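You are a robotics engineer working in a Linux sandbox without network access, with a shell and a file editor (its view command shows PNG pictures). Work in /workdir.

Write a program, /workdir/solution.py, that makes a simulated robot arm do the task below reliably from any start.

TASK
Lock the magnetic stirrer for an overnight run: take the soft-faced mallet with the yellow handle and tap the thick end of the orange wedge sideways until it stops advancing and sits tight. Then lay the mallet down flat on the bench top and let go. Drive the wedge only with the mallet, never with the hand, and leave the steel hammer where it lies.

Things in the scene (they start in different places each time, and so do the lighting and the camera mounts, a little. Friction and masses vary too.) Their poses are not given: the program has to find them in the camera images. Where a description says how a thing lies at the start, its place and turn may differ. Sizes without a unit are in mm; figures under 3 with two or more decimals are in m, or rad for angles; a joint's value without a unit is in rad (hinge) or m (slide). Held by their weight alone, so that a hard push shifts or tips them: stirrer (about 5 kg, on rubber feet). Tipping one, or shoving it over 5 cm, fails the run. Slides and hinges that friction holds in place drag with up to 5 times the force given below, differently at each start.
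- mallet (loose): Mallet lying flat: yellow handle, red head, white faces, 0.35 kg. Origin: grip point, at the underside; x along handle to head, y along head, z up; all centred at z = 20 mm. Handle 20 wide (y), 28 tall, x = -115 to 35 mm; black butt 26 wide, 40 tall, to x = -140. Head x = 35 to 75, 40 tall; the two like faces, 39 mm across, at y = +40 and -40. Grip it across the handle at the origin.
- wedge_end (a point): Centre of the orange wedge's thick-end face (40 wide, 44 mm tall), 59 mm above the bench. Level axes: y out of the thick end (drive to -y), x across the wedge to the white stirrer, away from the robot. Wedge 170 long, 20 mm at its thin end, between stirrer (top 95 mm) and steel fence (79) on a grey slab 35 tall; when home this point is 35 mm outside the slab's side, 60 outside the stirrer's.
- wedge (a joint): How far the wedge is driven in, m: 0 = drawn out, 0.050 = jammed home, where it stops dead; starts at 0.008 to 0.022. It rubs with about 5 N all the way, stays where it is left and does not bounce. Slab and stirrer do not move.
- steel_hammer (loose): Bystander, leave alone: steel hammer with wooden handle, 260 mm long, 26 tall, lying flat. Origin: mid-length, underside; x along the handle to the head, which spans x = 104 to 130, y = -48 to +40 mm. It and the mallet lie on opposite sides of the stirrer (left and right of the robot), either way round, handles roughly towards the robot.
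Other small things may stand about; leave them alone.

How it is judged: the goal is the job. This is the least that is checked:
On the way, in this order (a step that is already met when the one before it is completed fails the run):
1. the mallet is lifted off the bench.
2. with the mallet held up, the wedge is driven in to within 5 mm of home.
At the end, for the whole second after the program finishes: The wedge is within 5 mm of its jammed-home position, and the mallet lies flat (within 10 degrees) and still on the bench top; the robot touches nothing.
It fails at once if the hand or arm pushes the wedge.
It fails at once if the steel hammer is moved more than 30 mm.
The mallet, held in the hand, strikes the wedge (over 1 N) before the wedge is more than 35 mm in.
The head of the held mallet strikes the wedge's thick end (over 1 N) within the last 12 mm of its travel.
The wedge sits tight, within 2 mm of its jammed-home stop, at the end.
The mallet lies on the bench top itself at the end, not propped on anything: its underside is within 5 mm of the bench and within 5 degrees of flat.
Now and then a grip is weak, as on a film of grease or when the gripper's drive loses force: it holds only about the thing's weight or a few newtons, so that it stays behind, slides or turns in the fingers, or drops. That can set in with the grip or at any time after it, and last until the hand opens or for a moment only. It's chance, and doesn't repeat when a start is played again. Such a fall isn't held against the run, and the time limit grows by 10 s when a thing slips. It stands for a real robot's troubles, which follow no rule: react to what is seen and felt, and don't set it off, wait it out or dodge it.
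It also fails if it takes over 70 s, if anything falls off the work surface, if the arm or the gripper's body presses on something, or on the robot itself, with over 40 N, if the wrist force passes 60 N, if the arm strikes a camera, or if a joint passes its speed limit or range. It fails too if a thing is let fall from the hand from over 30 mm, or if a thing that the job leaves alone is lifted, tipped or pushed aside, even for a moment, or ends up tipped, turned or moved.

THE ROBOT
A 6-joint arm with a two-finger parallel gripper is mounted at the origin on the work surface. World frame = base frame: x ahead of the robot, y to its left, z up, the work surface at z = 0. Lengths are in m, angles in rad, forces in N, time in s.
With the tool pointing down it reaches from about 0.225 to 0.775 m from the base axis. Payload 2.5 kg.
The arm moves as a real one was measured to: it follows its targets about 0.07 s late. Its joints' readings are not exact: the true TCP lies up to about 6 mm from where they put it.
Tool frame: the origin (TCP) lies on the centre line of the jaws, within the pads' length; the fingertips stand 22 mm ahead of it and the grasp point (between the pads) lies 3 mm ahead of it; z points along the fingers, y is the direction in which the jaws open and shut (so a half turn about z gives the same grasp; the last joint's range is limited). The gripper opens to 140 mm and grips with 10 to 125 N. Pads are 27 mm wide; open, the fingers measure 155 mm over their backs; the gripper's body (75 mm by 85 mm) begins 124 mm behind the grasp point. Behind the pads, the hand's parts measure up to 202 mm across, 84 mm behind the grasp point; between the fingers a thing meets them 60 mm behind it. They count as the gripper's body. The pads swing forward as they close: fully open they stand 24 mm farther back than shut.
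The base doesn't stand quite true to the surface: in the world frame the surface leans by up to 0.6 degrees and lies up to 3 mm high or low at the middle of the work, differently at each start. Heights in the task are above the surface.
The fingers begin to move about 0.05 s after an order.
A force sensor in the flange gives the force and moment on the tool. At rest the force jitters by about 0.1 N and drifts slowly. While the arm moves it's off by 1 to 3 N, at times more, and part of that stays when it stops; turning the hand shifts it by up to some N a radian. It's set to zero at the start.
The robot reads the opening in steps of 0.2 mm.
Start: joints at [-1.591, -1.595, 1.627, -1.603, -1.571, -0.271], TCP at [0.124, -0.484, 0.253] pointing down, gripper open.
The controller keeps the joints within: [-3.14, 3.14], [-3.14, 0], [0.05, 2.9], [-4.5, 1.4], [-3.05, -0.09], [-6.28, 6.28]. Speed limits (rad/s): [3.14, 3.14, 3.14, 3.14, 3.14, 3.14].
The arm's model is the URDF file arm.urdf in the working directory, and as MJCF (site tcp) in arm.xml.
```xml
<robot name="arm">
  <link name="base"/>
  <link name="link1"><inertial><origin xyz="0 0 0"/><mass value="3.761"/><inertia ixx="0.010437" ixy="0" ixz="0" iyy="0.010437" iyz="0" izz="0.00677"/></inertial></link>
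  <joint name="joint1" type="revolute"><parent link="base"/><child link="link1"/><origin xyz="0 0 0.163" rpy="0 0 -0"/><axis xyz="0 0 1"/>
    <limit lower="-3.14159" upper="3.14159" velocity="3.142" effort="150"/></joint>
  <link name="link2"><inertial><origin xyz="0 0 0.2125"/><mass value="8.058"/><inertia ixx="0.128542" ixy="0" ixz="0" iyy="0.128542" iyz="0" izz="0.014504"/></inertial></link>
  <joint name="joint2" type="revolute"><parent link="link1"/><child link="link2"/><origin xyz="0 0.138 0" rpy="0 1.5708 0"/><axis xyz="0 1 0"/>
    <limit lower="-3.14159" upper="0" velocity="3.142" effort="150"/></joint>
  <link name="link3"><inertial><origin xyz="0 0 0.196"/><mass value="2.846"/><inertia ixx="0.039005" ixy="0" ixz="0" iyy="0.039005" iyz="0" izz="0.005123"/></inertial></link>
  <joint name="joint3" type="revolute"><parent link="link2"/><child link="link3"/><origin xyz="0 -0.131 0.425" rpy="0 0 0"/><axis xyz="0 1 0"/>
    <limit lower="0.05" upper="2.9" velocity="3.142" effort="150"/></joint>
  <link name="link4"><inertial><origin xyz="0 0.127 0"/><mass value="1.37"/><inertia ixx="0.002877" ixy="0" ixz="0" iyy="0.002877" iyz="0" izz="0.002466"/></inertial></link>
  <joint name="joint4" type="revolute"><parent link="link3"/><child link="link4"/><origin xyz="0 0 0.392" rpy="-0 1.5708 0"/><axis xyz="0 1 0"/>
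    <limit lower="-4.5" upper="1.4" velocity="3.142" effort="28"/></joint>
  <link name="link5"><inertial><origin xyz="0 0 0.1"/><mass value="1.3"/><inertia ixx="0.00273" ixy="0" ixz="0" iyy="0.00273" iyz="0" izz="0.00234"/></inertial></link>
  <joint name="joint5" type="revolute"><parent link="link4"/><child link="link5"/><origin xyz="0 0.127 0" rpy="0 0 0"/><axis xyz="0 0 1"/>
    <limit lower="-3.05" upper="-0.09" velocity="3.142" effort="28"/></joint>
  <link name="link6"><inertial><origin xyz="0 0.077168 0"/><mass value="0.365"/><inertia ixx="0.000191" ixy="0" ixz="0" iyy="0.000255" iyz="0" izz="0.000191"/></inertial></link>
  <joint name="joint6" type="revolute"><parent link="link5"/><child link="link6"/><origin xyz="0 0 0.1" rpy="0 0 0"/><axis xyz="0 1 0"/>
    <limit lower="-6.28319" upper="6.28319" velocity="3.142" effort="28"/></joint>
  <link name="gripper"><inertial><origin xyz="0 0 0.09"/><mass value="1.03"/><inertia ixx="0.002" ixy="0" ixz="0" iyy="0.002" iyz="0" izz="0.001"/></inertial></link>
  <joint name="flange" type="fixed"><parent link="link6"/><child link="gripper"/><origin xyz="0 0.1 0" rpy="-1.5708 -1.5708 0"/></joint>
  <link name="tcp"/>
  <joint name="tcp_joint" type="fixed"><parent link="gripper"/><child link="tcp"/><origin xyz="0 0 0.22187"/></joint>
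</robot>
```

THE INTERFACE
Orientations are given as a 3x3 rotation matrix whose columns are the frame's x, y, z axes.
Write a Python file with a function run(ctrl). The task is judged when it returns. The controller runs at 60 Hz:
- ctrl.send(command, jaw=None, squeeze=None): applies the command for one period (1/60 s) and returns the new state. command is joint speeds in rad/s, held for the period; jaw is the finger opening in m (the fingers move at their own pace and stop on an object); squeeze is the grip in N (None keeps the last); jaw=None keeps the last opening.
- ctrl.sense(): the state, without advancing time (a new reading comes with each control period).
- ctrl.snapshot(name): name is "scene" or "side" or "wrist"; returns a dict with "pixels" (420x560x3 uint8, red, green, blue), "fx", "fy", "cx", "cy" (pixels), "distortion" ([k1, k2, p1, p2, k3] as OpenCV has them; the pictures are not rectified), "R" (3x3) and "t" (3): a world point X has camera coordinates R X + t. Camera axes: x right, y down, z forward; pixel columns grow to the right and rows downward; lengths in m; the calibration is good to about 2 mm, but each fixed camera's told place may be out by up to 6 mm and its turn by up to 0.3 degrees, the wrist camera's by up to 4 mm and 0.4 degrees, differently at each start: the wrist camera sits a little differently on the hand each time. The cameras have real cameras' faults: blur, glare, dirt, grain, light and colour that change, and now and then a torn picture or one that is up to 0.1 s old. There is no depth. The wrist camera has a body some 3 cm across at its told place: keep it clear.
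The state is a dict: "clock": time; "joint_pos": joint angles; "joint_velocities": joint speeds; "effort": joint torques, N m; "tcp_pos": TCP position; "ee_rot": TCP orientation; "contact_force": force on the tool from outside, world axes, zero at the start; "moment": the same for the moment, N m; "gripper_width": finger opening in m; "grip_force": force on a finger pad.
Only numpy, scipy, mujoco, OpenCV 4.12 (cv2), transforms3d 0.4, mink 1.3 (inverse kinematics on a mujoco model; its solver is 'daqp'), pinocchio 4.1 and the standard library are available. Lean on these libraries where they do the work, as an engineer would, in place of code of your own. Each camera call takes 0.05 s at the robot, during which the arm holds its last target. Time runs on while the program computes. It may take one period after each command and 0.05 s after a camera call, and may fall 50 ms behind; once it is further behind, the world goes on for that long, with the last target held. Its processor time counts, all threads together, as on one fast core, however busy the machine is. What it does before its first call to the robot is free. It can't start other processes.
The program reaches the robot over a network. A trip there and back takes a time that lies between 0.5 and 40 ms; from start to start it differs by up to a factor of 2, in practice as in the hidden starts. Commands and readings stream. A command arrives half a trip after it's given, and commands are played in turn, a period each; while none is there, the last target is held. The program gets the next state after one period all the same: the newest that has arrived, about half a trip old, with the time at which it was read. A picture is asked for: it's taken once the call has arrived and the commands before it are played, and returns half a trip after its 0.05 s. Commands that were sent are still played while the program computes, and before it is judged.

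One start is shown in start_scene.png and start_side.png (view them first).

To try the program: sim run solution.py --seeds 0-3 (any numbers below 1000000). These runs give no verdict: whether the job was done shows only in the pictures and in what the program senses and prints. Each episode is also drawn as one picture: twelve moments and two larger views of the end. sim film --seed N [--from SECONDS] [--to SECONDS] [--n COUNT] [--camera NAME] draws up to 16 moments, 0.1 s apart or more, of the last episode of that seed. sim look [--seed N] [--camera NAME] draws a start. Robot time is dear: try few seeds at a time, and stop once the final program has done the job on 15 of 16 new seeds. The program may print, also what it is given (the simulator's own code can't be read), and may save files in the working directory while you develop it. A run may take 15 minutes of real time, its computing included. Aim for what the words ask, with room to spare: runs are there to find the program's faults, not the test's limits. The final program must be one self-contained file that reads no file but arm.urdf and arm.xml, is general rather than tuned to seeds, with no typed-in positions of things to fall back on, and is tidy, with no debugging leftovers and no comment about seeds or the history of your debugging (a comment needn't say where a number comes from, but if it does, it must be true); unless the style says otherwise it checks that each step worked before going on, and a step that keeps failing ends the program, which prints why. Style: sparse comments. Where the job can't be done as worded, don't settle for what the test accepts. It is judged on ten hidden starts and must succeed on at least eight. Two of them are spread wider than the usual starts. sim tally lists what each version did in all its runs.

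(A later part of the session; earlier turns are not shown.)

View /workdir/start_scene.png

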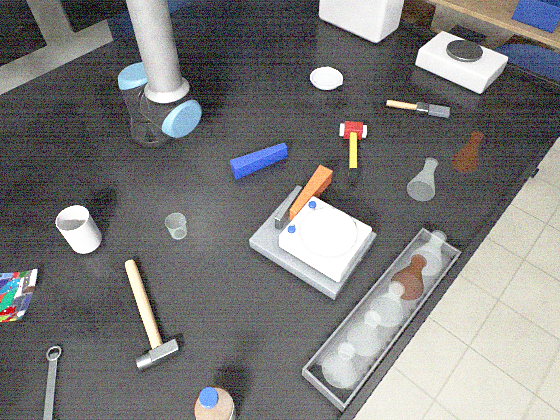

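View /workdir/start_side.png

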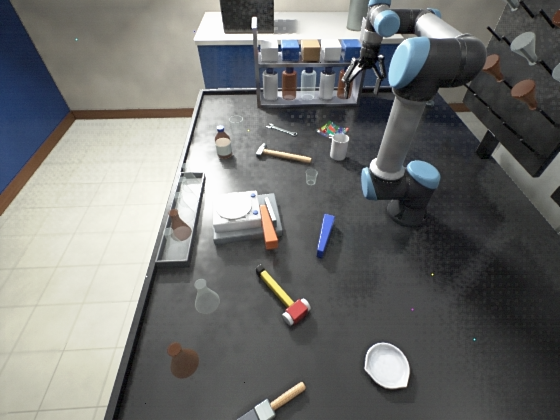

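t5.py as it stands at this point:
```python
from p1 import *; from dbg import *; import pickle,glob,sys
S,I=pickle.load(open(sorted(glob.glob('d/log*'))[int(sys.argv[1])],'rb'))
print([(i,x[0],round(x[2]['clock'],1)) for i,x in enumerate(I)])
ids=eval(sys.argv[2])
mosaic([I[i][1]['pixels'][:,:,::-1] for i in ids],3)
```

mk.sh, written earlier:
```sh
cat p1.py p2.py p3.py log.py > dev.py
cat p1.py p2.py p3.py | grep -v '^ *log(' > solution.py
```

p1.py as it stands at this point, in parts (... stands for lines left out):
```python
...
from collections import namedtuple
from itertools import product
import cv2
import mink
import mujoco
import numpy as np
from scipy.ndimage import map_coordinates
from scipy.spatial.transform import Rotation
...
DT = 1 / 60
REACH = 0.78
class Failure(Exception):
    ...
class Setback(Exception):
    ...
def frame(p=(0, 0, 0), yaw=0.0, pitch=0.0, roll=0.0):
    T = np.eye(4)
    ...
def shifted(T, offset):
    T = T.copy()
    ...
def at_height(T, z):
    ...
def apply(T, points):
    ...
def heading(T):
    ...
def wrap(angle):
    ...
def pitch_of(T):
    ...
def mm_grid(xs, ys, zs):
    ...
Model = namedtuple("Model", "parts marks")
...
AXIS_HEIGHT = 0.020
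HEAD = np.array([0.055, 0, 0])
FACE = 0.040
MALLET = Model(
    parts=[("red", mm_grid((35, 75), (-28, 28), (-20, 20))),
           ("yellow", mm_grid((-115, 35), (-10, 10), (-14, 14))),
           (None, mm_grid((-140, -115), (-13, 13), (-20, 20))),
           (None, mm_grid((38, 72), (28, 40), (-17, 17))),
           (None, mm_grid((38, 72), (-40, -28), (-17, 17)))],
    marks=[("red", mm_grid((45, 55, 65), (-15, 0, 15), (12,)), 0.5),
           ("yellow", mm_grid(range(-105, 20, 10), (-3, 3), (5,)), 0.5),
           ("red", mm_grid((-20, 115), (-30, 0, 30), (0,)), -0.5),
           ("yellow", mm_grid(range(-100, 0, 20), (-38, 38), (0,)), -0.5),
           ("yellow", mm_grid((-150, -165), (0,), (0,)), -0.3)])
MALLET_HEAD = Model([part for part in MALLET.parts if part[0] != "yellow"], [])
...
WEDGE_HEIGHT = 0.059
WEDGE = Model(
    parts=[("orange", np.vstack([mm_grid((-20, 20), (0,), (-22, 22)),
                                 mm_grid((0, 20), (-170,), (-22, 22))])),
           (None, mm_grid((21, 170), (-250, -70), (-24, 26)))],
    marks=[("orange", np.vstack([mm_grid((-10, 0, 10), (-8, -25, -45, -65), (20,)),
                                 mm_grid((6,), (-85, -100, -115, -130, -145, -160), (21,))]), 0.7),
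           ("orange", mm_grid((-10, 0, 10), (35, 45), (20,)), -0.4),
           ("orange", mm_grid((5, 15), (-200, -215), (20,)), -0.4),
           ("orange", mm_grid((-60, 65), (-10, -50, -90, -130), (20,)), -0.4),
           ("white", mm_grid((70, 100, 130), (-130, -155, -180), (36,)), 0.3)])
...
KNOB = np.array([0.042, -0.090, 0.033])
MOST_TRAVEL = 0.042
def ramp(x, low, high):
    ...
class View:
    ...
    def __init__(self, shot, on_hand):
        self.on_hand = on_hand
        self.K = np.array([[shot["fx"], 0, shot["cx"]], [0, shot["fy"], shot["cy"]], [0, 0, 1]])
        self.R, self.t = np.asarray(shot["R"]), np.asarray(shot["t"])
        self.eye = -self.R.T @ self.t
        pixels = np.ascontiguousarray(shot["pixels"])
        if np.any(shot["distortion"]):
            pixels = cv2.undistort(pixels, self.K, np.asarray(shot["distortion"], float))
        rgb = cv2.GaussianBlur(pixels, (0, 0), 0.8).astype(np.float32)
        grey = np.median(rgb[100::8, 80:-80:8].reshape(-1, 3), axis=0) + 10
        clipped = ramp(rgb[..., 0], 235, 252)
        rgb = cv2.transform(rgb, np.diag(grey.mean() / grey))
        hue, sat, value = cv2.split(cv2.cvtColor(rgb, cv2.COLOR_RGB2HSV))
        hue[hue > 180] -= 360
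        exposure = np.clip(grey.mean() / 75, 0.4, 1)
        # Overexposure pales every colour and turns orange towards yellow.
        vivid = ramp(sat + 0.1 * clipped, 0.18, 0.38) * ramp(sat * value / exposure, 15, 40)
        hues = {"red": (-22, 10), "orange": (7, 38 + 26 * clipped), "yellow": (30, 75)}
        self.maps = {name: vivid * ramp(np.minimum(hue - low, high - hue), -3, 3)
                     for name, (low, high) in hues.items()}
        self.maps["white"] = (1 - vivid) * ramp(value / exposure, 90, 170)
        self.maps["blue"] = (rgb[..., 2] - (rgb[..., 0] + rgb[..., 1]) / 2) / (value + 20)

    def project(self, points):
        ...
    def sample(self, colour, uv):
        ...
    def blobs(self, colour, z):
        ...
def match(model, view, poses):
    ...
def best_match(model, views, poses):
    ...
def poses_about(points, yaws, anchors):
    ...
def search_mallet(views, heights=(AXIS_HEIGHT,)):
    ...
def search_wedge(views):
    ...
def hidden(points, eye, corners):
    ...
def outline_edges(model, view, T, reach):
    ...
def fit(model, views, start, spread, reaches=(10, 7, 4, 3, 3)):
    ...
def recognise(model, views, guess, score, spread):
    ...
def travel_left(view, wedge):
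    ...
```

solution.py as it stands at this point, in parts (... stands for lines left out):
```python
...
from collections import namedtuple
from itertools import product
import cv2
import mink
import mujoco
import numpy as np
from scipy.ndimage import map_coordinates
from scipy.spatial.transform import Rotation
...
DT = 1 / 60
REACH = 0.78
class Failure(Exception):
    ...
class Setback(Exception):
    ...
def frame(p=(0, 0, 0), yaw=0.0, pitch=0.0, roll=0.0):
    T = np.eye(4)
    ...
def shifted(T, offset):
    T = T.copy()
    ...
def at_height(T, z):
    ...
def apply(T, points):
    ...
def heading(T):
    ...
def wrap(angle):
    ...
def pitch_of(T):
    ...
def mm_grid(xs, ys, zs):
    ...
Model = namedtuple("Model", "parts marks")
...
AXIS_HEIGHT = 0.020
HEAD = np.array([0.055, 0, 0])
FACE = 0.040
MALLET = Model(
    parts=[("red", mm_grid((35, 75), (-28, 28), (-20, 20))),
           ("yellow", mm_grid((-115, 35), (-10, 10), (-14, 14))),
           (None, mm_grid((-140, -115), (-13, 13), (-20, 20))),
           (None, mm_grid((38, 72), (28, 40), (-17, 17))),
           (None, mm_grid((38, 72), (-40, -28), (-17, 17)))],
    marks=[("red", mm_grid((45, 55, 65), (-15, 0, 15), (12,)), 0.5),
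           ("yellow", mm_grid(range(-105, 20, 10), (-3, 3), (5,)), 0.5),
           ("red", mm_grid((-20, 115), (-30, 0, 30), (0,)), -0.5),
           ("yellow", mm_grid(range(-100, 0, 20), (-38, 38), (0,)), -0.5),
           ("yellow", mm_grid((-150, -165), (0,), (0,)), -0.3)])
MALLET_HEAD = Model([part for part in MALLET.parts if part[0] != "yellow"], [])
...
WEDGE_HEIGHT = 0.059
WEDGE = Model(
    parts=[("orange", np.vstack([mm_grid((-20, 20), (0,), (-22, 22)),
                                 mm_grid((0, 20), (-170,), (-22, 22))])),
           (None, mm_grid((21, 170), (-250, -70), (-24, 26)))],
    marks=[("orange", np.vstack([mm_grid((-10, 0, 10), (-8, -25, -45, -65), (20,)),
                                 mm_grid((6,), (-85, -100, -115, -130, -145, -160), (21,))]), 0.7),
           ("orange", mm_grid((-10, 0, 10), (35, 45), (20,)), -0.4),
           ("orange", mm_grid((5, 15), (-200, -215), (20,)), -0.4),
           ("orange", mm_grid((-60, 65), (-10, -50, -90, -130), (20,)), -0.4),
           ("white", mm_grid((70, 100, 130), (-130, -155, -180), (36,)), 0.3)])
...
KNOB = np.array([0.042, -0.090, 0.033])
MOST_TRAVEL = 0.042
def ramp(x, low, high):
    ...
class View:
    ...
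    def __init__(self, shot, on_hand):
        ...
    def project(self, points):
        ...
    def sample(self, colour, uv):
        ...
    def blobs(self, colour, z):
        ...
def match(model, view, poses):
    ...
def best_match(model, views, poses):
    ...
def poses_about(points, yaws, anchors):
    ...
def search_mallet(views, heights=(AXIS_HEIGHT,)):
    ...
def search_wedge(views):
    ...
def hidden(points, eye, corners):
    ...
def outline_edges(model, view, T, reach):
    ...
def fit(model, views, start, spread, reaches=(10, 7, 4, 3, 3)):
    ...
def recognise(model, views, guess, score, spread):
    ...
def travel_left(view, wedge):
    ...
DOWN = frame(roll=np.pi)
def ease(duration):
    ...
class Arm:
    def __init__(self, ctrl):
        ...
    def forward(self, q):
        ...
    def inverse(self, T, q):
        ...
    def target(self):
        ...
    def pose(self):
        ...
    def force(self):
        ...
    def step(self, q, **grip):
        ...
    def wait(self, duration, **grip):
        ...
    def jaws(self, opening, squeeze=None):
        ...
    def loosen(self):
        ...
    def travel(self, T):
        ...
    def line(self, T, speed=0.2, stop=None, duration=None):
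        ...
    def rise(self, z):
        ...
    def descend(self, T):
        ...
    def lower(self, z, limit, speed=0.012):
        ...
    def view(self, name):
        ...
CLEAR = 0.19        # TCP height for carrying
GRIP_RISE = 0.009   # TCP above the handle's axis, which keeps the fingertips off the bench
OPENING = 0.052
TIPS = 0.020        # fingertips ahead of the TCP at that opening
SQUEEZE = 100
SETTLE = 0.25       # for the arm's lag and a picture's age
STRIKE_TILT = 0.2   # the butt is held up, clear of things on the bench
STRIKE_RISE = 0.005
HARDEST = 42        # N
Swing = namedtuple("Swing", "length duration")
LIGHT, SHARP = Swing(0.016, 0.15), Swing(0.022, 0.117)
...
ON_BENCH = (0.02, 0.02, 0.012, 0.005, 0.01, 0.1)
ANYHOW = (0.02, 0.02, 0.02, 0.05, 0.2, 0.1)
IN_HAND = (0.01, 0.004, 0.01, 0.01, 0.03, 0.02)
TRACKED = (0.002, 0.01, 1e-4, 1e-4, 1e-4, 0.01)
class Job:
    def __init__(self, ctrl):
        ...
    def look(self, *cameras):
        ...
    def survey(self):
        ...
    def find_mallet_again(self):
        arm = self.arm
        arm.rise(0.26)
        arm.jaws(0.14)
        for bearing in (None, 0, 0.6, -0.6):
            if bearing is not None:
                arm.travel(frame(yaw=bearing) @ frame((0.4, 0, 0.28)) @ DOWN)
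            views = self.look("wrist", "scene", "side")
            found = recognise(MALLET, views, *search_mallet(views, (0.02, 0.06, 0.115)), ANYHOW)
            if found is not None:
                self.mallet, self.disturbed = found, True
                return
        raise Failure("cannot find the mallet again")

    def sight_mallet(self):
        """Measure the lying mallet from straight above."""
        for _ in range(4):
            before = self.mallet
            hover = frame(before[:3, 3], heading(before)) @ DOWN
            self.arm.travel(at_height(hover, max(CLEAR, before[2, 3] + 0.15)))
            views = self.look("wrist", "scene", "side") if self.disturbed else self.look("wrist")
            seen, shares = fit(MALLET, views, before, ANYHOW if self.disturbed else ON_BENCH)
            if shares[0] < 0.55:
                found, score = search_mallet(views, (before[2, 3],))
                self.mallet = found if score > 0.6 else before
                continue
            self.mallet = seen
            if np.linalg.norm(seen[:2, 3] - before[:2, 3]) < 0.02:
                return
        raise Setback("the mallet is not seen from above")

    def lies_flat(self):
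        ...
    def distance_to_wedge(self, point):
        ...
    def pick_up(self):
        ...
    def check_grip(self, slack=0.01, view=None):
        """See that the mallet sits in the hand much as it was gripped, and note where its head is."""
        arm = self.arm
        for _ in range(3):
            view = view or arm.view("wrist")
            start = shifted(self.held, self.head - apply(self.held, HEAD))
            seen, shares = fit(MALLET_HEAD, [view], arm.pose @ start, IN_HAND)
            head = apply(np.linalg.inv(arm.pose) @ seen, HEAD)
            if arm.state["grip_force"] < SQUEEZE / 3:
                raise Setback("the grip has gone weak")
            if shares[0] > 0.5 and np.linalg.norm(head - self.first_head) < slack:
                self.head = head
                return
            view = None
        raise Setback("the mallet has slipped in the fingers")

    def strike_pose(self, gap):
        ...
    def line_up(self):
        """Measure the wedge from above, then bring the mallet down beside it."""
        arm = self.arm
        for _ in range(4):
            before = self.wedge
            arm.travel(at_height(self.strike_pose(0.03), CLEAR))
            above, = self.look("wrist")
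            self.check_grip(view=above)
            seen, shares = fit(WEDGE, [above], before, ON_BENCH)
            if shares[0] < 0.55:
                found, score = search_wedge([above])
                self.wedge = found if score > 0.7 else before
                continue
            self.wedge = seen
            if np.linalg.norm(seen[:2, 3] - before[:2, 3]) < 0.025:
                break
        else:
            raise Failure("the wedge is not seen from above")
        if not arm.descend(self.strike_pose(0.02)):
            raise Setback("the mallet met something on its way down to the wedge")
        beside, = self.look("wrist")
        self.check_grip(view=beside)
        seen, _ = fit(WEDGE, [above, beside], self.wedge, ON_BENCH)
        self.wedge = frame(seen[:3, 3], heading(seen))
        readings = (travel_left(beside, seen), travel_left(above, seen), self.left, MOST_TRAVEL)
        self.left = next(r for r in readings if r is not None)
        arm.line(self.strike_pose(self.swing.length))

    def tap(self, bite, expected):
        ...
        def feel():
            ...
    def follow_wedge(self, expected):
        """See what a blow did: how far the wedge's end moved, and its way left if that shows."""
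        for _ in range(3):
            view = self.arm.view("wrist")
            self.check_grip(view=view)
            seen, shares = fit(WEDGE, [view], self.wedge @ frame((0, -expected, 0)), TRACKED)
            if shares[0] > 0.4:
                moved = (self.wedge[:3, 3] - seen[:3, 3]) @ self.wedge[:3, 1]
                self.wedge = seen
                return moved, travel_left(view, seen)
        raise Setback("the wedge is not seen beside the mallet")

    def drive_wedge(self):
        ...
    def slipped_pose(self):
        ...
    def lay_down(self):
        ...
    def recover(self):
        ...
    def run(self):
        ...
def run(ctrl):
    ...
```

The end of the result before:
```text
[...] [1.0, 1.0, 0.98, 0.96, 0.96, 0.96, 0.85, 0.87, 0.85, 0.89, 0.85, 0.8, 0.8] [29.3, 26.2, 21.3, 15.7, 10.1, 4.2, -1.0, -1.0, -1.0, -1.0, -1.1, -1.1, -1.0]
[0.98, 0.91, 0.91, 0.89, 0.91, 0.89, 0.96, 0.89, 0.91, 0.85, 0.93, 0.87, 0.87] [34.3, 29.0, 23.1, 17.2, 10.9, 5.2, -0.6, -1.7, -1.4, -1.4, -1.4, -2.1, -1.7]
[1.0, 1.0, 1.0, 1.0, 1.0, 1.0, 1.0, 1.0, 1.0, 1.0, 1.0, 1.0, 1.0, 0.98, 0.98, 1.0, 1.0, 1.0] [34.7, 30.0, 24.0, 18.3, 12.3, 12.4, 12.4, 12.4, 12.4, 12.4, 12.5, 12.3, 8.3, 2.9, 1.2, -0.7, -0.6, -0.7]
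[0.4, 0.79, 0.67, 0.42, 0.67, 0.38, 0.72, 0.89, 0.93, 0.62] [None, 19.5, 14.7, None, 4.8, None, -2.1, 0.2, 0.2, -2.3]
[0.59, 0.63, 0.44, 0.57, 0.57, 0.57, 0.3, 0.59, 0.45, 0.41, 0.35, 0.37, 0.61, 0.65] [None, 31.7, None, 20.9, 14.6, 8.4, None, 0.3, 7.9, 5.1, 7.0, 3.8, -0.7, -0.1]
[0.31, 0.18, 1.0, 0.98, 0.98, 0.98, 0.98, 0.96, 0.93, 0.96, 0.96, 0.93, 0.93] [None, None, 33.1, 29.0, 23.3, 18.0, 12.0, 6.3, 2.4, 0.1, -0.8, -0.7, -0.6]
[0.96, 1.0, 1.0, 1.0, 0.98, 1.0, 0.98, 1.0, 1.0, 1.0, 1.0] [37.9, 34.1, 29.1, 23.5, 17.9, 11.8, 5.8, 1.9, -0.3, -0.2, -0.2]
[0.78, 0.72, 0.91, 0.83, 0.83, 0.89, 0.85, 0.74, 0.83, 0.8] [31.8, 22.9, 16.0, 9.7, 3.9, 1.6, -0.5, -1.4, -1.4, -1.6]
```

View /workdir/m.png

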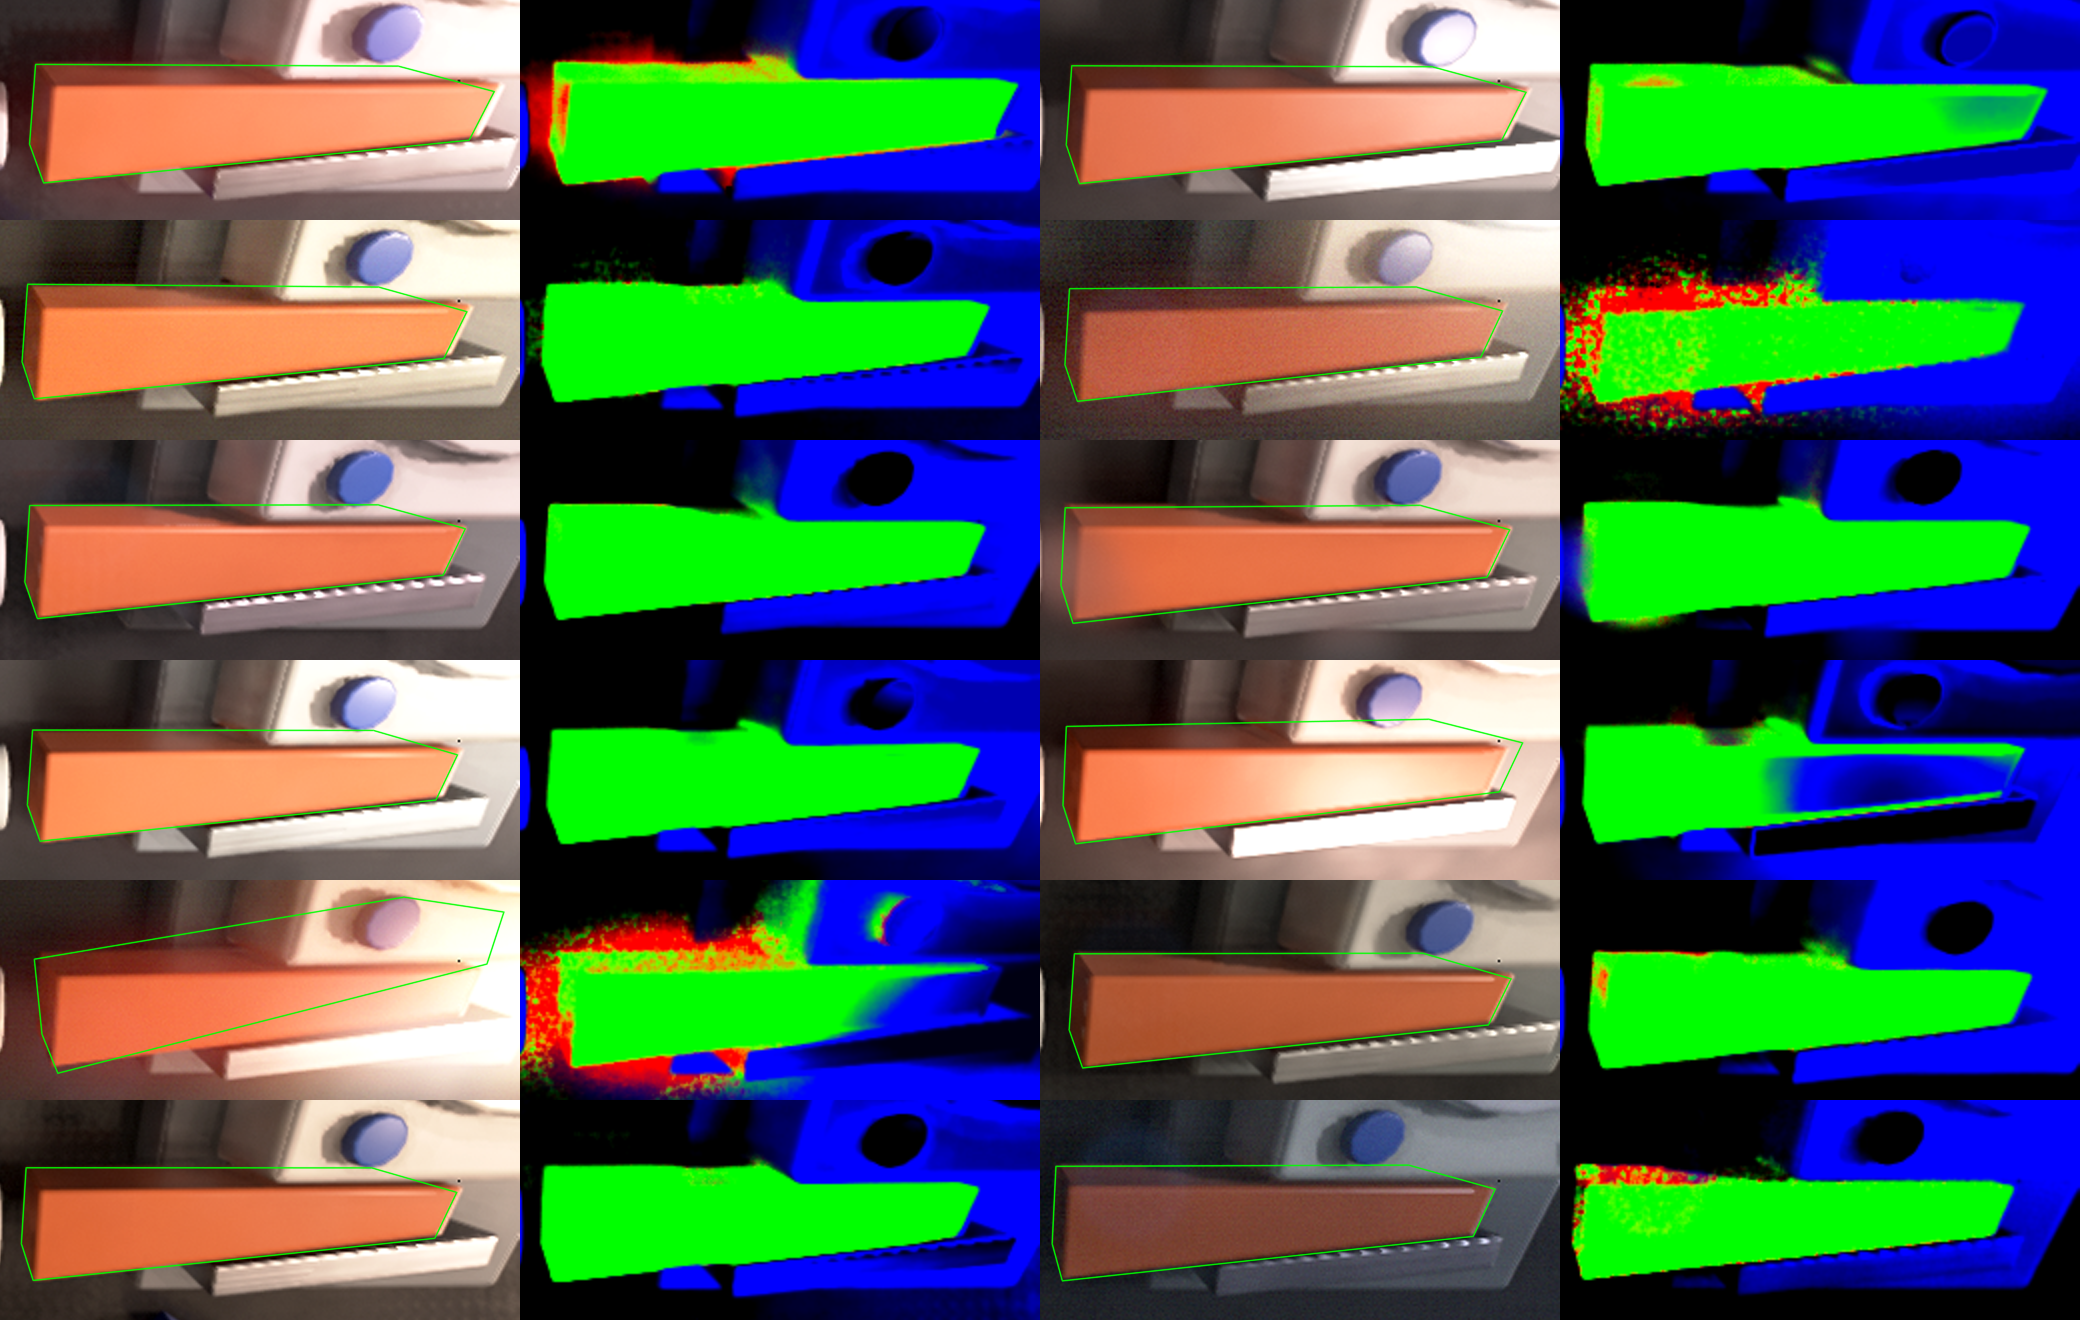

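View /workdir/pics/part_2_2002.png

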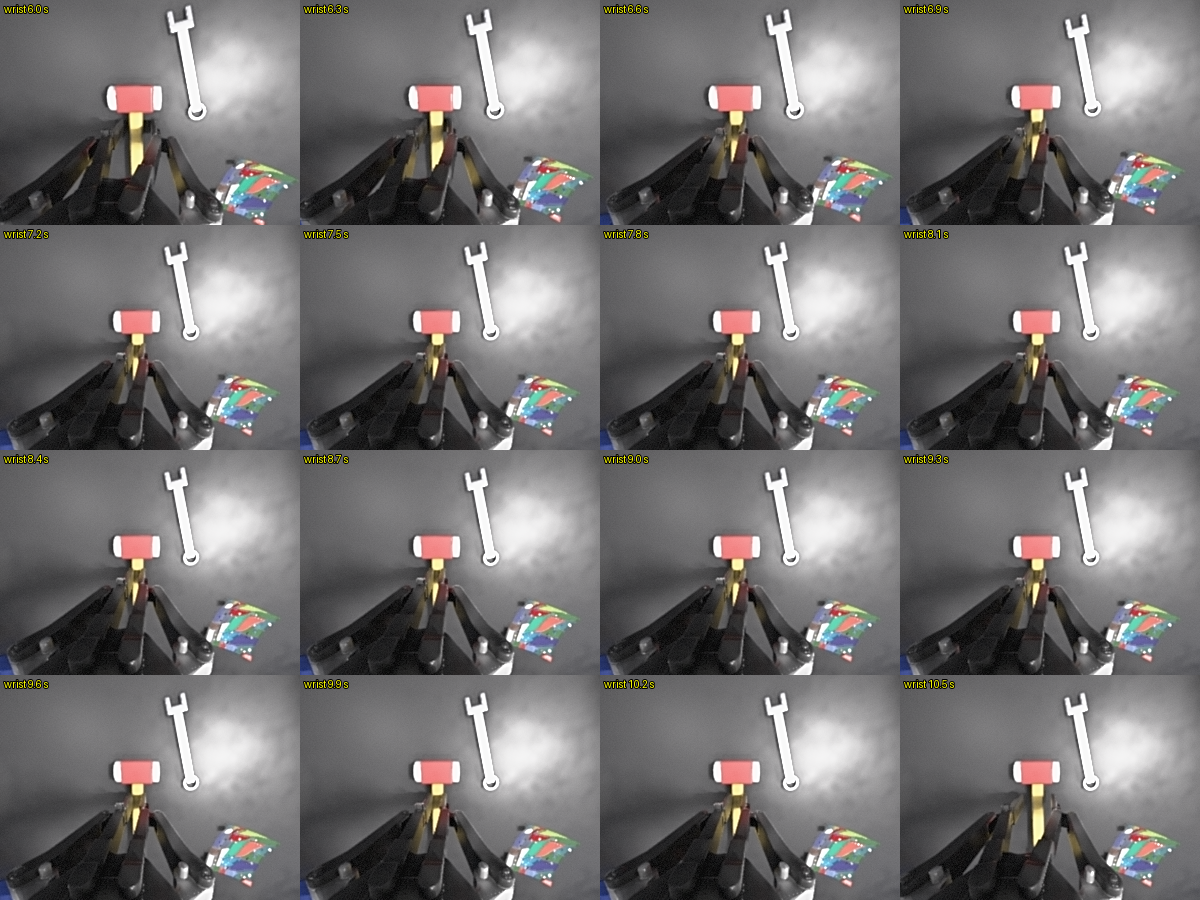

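```bash
cd /workdir; cat > t11.py <<'E'
import pickle,glob,numpy as np,types
src=open('p1.py').read()
logs=[pickle.load(open(f,'rb'))[1] for f in sorted(glob.glob('d/log*'))[1:]]
for lo in (7,4,0):
    m=types.ModuleType('m'); exec(src.replace('"orange": (7,',f'"orange": ({lo},'),m.__dict__); print('low',lo)
    for I in logs:
        ws=[i for i,x in enumerate(I) if x[0]=='wrist' and -.99<x[2]['ee_rot'][2,2]<-.97 and x[2]['grip_force']>90]
        V=[m.View(I[i][1],i==2) for i in (2,0,1)]; W,sc=m.search_wedge(V); B=(.02,.02,.012,.005,.01,.1)
        W,q0=m.fit(m.WEDGE,V,W,B); a,b=[m.View(I[i][1],1) for i in ws[:2]]
        W,q1=m.fit(m.WEDGE,[a],W,B); W,_=m.fit(m.WEDGE,[a,b],W,B); Q=[];L=[]; l=m.travel_left(a,W) or .03
        for j in ws[2:]:
            if I[j][2]['tcp_pos'][2]>.1: continue
            v=m.View(I[j][1],1); W,q=m.fit(m.WEDGE,[v],W@m.frame((0,-np.clip(l-.002,0,.005),0)),(.002,.01,1e-4,1e-4,1e-4,.01)); Q.append(q[0]); x=m.travel_left(v,W); l=l if x is None else x; L.append(None if x is None else round(float(x*1e3),1))
        print(round(sc,2),round(q0[0],2),round(q1[0],2),round(min(Q),2),round(W[2,3],4),L[-7:])
E
python t11.py
```

```text
low 7
0.86 1.0 1.0 0.94 0.0498 [16.4, 10.5, 4.5, 1.5, -0.0, 0.1, 0.3]
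0.88 1.0 1.0 0.98 0.0555 [10.5, 5.5, 3.2, 1.0, -1.3, -1.3, -1.2]
0.96 1.0 1.0 0.93 0.0542 [2.1, -0.2, -0.5, -0.6, -0.6, -0.6, -0.6]
0.8 1.0 0.65 0.65 0.0541 [18.3, 12.9, 6.4, 2.8, 0.6, 0.5, 0.9]
0.9 1.0 0.95 0.8 0.0565 [-1.1, -1.2, -1.2, -1.2, -1.2, -1.0, -1.0]
0.91 1.0 0.95 0.89 0.055 [-1.1, -1.9, -2.1, -2.2, -2.0, -2.5, -2.5]
0.88 1.0 1.0 0.93 0.0551 [12.6, 8.6, 3.3, 1.4, -0.4, -0.4, -0.5]
0.97 1.0 0.97 0.87 0.054 [12.3, 7.7, 2.8, 0.9, 0.2, 0.1, 0.1]
0.99 0.91 0.89 0.54 0.056 [1.6, 0.5, 0.1, 0.9, -0.2, 0.3, 0.2]
1.0 1.0 1.0 0.91 0.0531 [12.1, 6.2, 2.3, 0.0, -0.9, -0.9, -0.7]
1.0 1.0 1.0 0.96 0.0549 [17.6, 11.6, 5.6, 1.9, -0.3, -0.3, -0.2]
0.99 1.0 0.86 0.72 0.0526 [9.4, 4.0, 1.6, -0.4, -1.5, -1.5, -1.6]
low 4
0.86 1.0 1.0 0.98 0.0503 [16.3, 10.6, 4.6, 1.7, 0.2, 0.3, 0.6]
0.88 1.0 1.0 0.98 0.0556 [10.5, 5.5, 3.2, 1.0, -1.2, -1.2, -1.2]
0.96 1.0 1.0 0.93 0.0542 [2.1, -0.2, -0.5, -0.6, -0.6, -0.5, -0.6]
0.8 1.0 0.78 0.67 0.0533 [18.3, 12.8, 7.0, 2.7, 0.3, 0.6, 0.9]
0.9 1.0 1.0 0.91 0.0563 [-1.2, -1.3, -1.2, -1.2, -1.2, -1.2, -1.1]
0.91 1.0 0.95 0.85 0.055 [-1.1, -1.9, -1.7, -2.1, -1.9, -2.1, -2.1]
0.88 1.0 1.0 0.93 0.0551 [12.6, 8.6, 3.3, 1.4, -0.4, -0.4, -0.5]
0.97 1.0 0.97 0.87 0.054 [12.3, 7.7, 2.8, 0.9, 0.2, 0.1, 0.1]
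0.99 0.84 0.89 0.54 0.0564 [1.0, 0.1, -0.0, 0.3, -0.6, 0.2, 0.3]
1.0 1.0 1.0 0.91 0.0529 [12.1, 6.2, 2.3, -0.0, -0.9, -0.8, -0.6]
1.0 1.0 1.0 0.96 0.0549 [17.6, 11.6, 5.6, 1.9, -0.3, -0.3, -0.2]
0.99 1.0 0.89 0.78 0.0527 [9.7, 4.0, 1.6, -0.5, -1.4, -1.4, -1.6]
low 0
0.86 1.0 1.0 0.98 0.0508 [16.3, 10.6, 4.6, 1.9, 0.3, 0.4, 0.6]
0.88 1.0 1.0 0.98 0.0555 [10.5, 5.5, 3.2, 1.0, -1.1, -1.3, -1.2]
0.96 1.0 1.0 0.93 0.0542 [2.1, -0.2, -0.5, -0.6, -0.6, -0.6, -0.6]
0.8 0.98 0.78 0.67 0.0531 [17.9, 12.5, 7.0, 2.5, 0.4, 0.2, 0.9]
0.9 1.0 1.0 0.93 0.0561 [-1.2, -1.3, -1.3, -1.3, -1.3, -1.2, -1.2]
0.91 1.0 0.95 0.85 0.055 [-1.1, -1.8, -1.7, -1.9, -1.9, -2.0, -2.0]
0.88 1.0 1.0 0.93 0.0551 [12.6, 8.6, 3.3, 1.4, -0.4, -0.4, -0.5]
0.97 1.0 0.97 0.87 0.054 [12.2, 7.7, 2.8, 0.9, 0.2, 0.1, 0.1]
0.99 0.55 0.65 0.36 0.0621 [-1.7, -3.1, -2.8, -2.6, -3.4, -2.6, -2.4]
1.0 1.0 1.0 0.91 0.0529 [12.1, 6.2, 2.3, -0.0, -0.9, -0.8, -0.6]
1.0 1.0 1.0 0.96 0.0549 [17.6, 11.6, 5.6, 1.9, -0.3, -0.3, -0.2]
0.99 1.0 0.95 0.85 0.0532 [9.6, 4.0, 1.7, -0.4, -1.5, -1.4, -1.5]
```

```bash
cd /workdir; python - <<'E'
s=open('p1.py').read()
s=s.replace('"orange": (7,','"orange": (4,')
open('p1.py','w').write(s)
s=open('p3.py').read()
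s=s.replace('''            views = self.look("wrist", "scene", "side") if self.disturbed else self.look("wrist")
''','''            views = self.look("wrist", "scene", "side")
''').replace('''            if shares[0] < 0.55:
                found, score = search_mallet''','''            if shares[0] < (0.3 if max(shares) > 0.7 else 0.5):
                found, score = search_mallet''')
s=s.replace('''        for _ in range(4):
            before = self.wedge
            arm.travel(at_height(self.strike_pose(0.03), CLEAR))''','''        for gap in (0.03, 0.05, 0.08, 0.11):
            before = self.wedge
            arm.travel(at_height(self.strike_pose(gap), CLEAR))''')
s=s.replace('''            if shares[0] < 0.55:
                found, score = search_wedge''','''            if shares[0] < 0.5:
                found, score = search_wedge''')
s=s.replace('''        if not arm.descend(self.strike_pose(0.02)):''','''        beside_wedge = self.strike_pose(0.02)
        arm.line(at_height(beside_wedge, CLEAR))
        if not arm.descend(beside_wedge):''')
s=s.replace('if shares[0] > 0.4:','if shares[0] > 0.3:').replace('if shares[0] > 0.5 and','if shares[0] > 0.4 and')
s=s.replace('arm.rise(0.26)','arm.rise(0.24)').replace('(0.02, 0.06, 0.115)','LANDING_HEIGHTS').replace('''
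Swing =''','''LANDING_HEIGHTS = (AXIS_HEIGHT, 0.06, 0.115)  # a dropped mallet: on the bench, propped, on the stirrer

Swing =''')
open('p3.py','w').write(s)
E
sh mk.sh; sim run solution.py --seeds 3000-3007 | grep -v drawn
```

```text
seed 3000: ran (25.45 s, 0.27 s of it while the program computed)
  peaks (forces smoothed over 0.04 s; joint_speed as a share of its limit): {'wrist_N': 12.32, 'joint_speed': 0.67}
  printed:
    wedge tight after 11 taps: seen -0.2 mm from home, stirrer shifted 5 mm
    done: the wedge is tight and the mallet lies flat
seed 3001: ran (27.79 s, 0.28 s of it while the program computed)
  peaks (forces smoothed over 0.04 s; joint_speed as a share of its limit): {'wrist_N': 16.85, 'joint_speed': 0.75}
  printed:
    wedge tight after 10 taps: seen 0.3 mm from home, stirrer shifted 4 mm
    done: the wedge is tight and the mallet lies flat
seed 3002: ran (63.6 s, 0.25 s of it while the program computed)
  peaks (forces smoothed over 0.04 s; joint_speed as a share of its limit): {'wrist_N': 16.33, 'joint_speed': 0.59}
  printed:
    the blows do not reach the wedge, at 16 s
    the blows do not reach the wedge, at 33 s
    wedge tight after 13 taps: seen 2.4 mm from home, stirrer shifted 10 mm
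    done: the wedge is tight and the mallet lies flat
seed 3003: ran (25.77 s, 0.34 s of it while the program computed)
  peaks (forces smoothed over 0.04 s; joint_speed as a share of its limit): {'wrist_N': 15.43, 'joint_speed': 0.75}
  printed:
    wedge tight after 10 taps: seen -0.9 mm from home, stirrer shifted 3 mm
    done: the wedge is tight and the mallet lies flat
seed 3004: ran (26.17 s, 0.29 s of it while the program computed)
  peaks (forces smoothed over 0.04 s; joint_speed as a share of its limit): {'wrist_N': 13.66, 'joint_speed': 0.45}
  printed:
    wedge tight after 11 taps: seen -5.1 mm from home, stirrer shifted 5 mm
    done: the wedge is tight and the mallet lies flat
seed 3005: ran (26.33 s, 0.26 s of it while the program computed)
  peaks (forces smoothed over 0.04 s; joint_speed as a share of its limit): {'wrist_N': 16.86, 'joint_speed': 0.75}
  printed:
    wedge tight after 8 taps: seen -0.6 mm from home, stirrer shifted 3 mm
    done: the wedge is tight and the mallet lies flat
seed 3006: ran (24.59 s, 0.3 s of it while the program computed)
  peaks (forces smoothed over 0.04 s; joint_speed as a share of its limit): {'wrist_N': 15.65, 'joint_speed': 0.74}
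  printed:
    wedge tight after 10 taps: seen 0.4 mm from home, stirrer shifted 6 mm
    done: the wedge is tight and the mallet lies flat
seed 3007: ran (25.12 s, 0.27 s of it while the program computed)
  peaks (forces smoothed over 0.04 s; joint_speed as a share of its limit): {'wrist_N': 23.54, 'joint_speed': 0.74}
  printed:
    wedge tight after 10 taps: seen -3.8 mm from home, stirrer shifted 0 mm
    done: the wedge is tight and the mallet lies flat
8 run
```

```bash
cd /workdir; sim run dev.py --seeds 3002 | grep -v -e '  wedge \[' | cut -c1-150 | head -60; python t5.py -1 '(3,8,9,11,14,16)'; cp m.png m2.png; sim run dev.py --seeds 3004 | grep -v -e '  wedge \[' -e '^    grip' | cut -c1-150; python t5.py -1 '(8,9,12,15,18,20)' >/dev/null
```

View /workdir/m2.png

View /workdir/m.png

```text
seed 3002: ran (26.57 s, 0.33 s of it while the program computed)
  peaks (forces smoothed over 0.04 s; joint_speed as a share of its limit): {'wrist_N': 16.56, 'joint_speed': 0.59}
  printed:
    rec 0.9409 [0.75, 0.9231, 0.75] [0.4962, 0.1756, 0.0628] -0.1517 -0.0011
    rec 0.8472 [0.6212, 0.8103, 0.7619] [0.6134, -0.3649, 0.0145] -1.5541 0.0013
    sight [0.6114, -0.3665, 0.0198] -1.5475 -0.0019 [0.88, 0.8793, 0.8095]
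    bench -0.0035
    grip [0.0546, 0.0016, 0.0123] [-0.0002, 0.0016, 0.0027] [0.7119] 98.2825 0.016
    grip [0.0546, 0.0017, 0.0122] [0.0001, 0.0001, -0.0002] [0.7119] 97.7092 0.016
    grip [0.0539, 0.0022, 0.0112] [-0.0007, 0.0006, -0.0011] [0.9] 97.7546 0.016
    above [0.4992, 0.1786, 0.0592] -0.1513 [0.7838] 0.0379
    grip [0.0551, 0.0023, 0.0111] [0.0005, 0.0007, -0.0012] [0.8475] 97.7509 0.016
    beside [0.4985, 0.1781, 0.0566] -0.1548 0.0387 0.0392
    grip [0.055, 0.0022, 0.012] [0.0004, 0.0006, -0.0003] [0.8475] 98.1856 0.016
    1 bite 0.007 F 6.9085 moved -0.002 left 0.041 shoved 0.0 11.9083
    grip [0.055, 0.0023, 0.0112] [0.0004, 0.0007, -0.0011] [0.8475] 98.2726 0.016
    2 bite 0.008 F 4.6143 moved 0.0031 left 0.0386 shoved -0.0002 12.5583
    grip [0.0548, 0.0022, 0.0115] [0.0002, 0.0006, -0.0008] [0.8644] 98.457 0.016
    3 bite 0.0105 F 5.998 moved 0.0042 left 0.0346 shoved 0.0005 13.2083
    grip [0.055, 0.0022, 0.012] [0.0004, 0.0006, -0.0003] [0.8475] 98.6058 0.0158
    4 bite 0.0119 F 9.0748 moved 0.0046 left 0.0295 shoved 0.0007 13.8583
    grip [0.055, 0.0022, 0.0121] [0.0004, 0.0006, -0.0002] [0.8475] 98.6858 0.0158
    5 bite 0.0125 F 6.2395 moved 0.0051 left 0.0246 shoved 0.0001 14.5083
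    grip [0.055, 0.0023, 0.0114] [0.0004, 0.0007, -0.0009] [0.8475] 98.728 0.0158
    6 bite 0.0133 F 7.894 moved 0.0075 left 0.018 shoved 0.0004 15.1583
    grip [0.055, 0.0023, 0.0115] [0.0005, 0.0007, -0.0008] [0.8475] 98.7309 0.0158
    7 bite 0.0129 F 9.8815 moved 0.0072 left 0.0108 shoved 0.0012 15.8083
    grip [0.0552, 0.0023, 0.0115] [0.0006, 0.0007, -0.0008] [0.7797] 98.7836 0.0158
    8 bite 0.012 F 9.28 moved 0.0054 left 0.0056 shoved 0.0012 16.4583
    grip [0.0551, 0.0023, 0.0114] [0.0005, 0.0007, -0.0009] [0.7458] 98.8159 0.0158
    9 bite 0.0103 F 10.0112 moved 0.0041 left 0.0018 shoved 0.0015 17.1083
    grip [0.0551, 0.0023, 0.0114] [0.0005, 0.0007, -0.0009] [0.7627] 99.3182 0.0158
    10 bite 0.0086 F 22.0463 moved 0.0019 left 0.0009 shoved 0.0018 17.7583
    grip [0.0551, 0.0022, 0.0117] [0.0005, 0.0006, -0.0006] [0.8305] 99.6879 0.0158
    11 bite 0.0086 F 28.1668 moved 0.0016 left 0.0009 shoved 0.0027 18.4083
    grip [0.055, 0.0023, 0.0113] [0.0005, 0.0007, -0.001] [0.7458] 99.871 0.0158
    12 bite 0.0086 F 25.8451 moved 0.0011 left 0.0015 shoved 0.0044 19.0583
    wedge tight after 12 taps: seen 1.5 mm from home, stirrer shifted 6 mm
    grip [0.0543, 0.0018, 0.0128] [-0.0003, 0.0002, 0.0005] [0.7797] 99.8753 0.0158
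    touch True 0.0265 0.0258
    sight [0.6093, -0.3671, 0.0209] -1.5631 0.016 [0.88, 0.8793, 0.7619]
    final [-0.0021, -0.0006, 0.0047] [-0.016, -0.0176, 0.9997]
    done: the wedge is tight and the mallet lies flat
seed 3002 drawn, picture: /workdir/pics/film_31_3002.png
1 run
[(0, 'scene', 0.1), (1, 'side', 0.1), (2, 'wrist', 1.9), (3, 'wrist', 3.4), (4, 'scene', 3.5), (5, 'side', 3.5), (6, 'wrist', 7.3), (7, 'wrist', 7.9), (8, 'wrist', 10.0), (9, 'wrist', 11.1), (10, 'wrist', 11.9), (11, 'wrist', 12.6), (12, 'wrist', 13.2), (13, 'wrist', 13.9), (14, 'wrist', 14.5), (15, 'wrist', 15.2), (16, 'wrist', 15.8), (17, 'wrist', 16.5), (18, 'wrist', 17.1), (19, 'wrist', 17.8), (20, 'wrist', 18.4), (21, 'wrist', 19.1), (22, 'wrist', 20.9), (23, 'wrist', 25.1), (24, 'scene', 25.1), (25, 'side', 25.2)]
seed 3004: ran (36.01 s, 0.37 s of it while the program computed)
  peaks (forces smoothed over 0.04 s; joint_speed as a share of its limit): {'wrist_N': 13.66, 'joint_speed': 0.45}
  printed:
    rec 0.9743 [0.8222, 1.0, 1.0] [0.5513, 0.184, 0.0624] 0.1176 -0.0005
    rec 0.8517 [0.58, 0.9474, 0.8261] [0.4365, -0.4824, 0.0257] -1.152 -0.0004
    sight [0.4294, -0.4862, 0.0208] -1.1515 -0.0043 [0.7467, 0.9286, 0.8261]
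    bench -0.0015
    the grip has gone weak, at 8 s
    slipped 0.8209 [0.6907, 0.8571, 0.6957] [-0.0019, -0.0009, -0.0399] -0.0239
    touch True 0.0216 0.0592
    sight [0.4274, -0.487, 0.0186] -1.1564 -0.012 [0.9104, 0.9464, 0.7826]
    bench 0.0007
    above [0.5513, 0.1812, 0.0529] 0.111 [0.973] 0.0382
    beside [0.554, 0.1838, 0.0639] 0.109 0.0333 0.03
    1 bite 0.007 F 9.1777 moved 0.0025 left 0.0286 shoved 0.0 21.0917
    2 bite 0.0095 F 12.9154 moved 0.0046 left 0.0241 shoved 0.0011 21.7417
    3 bite 0.0106 F 12.4209 moved 0.0053 left 0.0191 shoved 0.0012 22.3917
    4 bite 0.0113 F 11.5586 moved 0.0059 left 0.0137 shoved 0.0015 23.0417
    5 bite 0.0116 F 11.8628 moved 0.006 left 0.0078 shoved 0.0019 23.6917
    6 bite 0.0115 F 10.5714 moved 0.0055 left 0.0026 shoved 0.002 24.3417
    7 bite 0.0081 F 8.9508 moved 0.0024 left 0.0004 shoved 0.0024 24.9917
    8 bite 0.0081 F 9.7285 moved 0.0022 left -0.0018 shoved 0.0027 25.6417
    9 bite 0.0081 F 9.5918 moved 0.0022 left -0.0037 shoved 0.0026 26.2917
    10 bite 0.0081 F 19.8144 moved 0.0013 left -0.0042 shoved 0.003 26.9417
    11 bite 0.0081 F 21.2915 moved 0.0012 left -0.0042 shoved 0.0038 27.5917
    12 bite 0.0081 F 20.8024 moved 0.0012 left -0.0042 shoved 0.005 28.2417
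    wedge tight after 12 taps: seen -4.2 mm from home, stirrer shifted 6 mm
    touch True 0.0298 0.0289
    sight [0.4267, -0.4872, 0.0177] -1.1655 -0.0085 [0.9104, 0.9273, 0.7826]
    final [-0.0027, -0.001, -0.0016] [0.0085, -0.0483, 0.9988]
    done: the wedge is tight and the mallet lies flat
seed 3004 drawn, picture: /workdir/pics/film_32_3004.png
1 run
```

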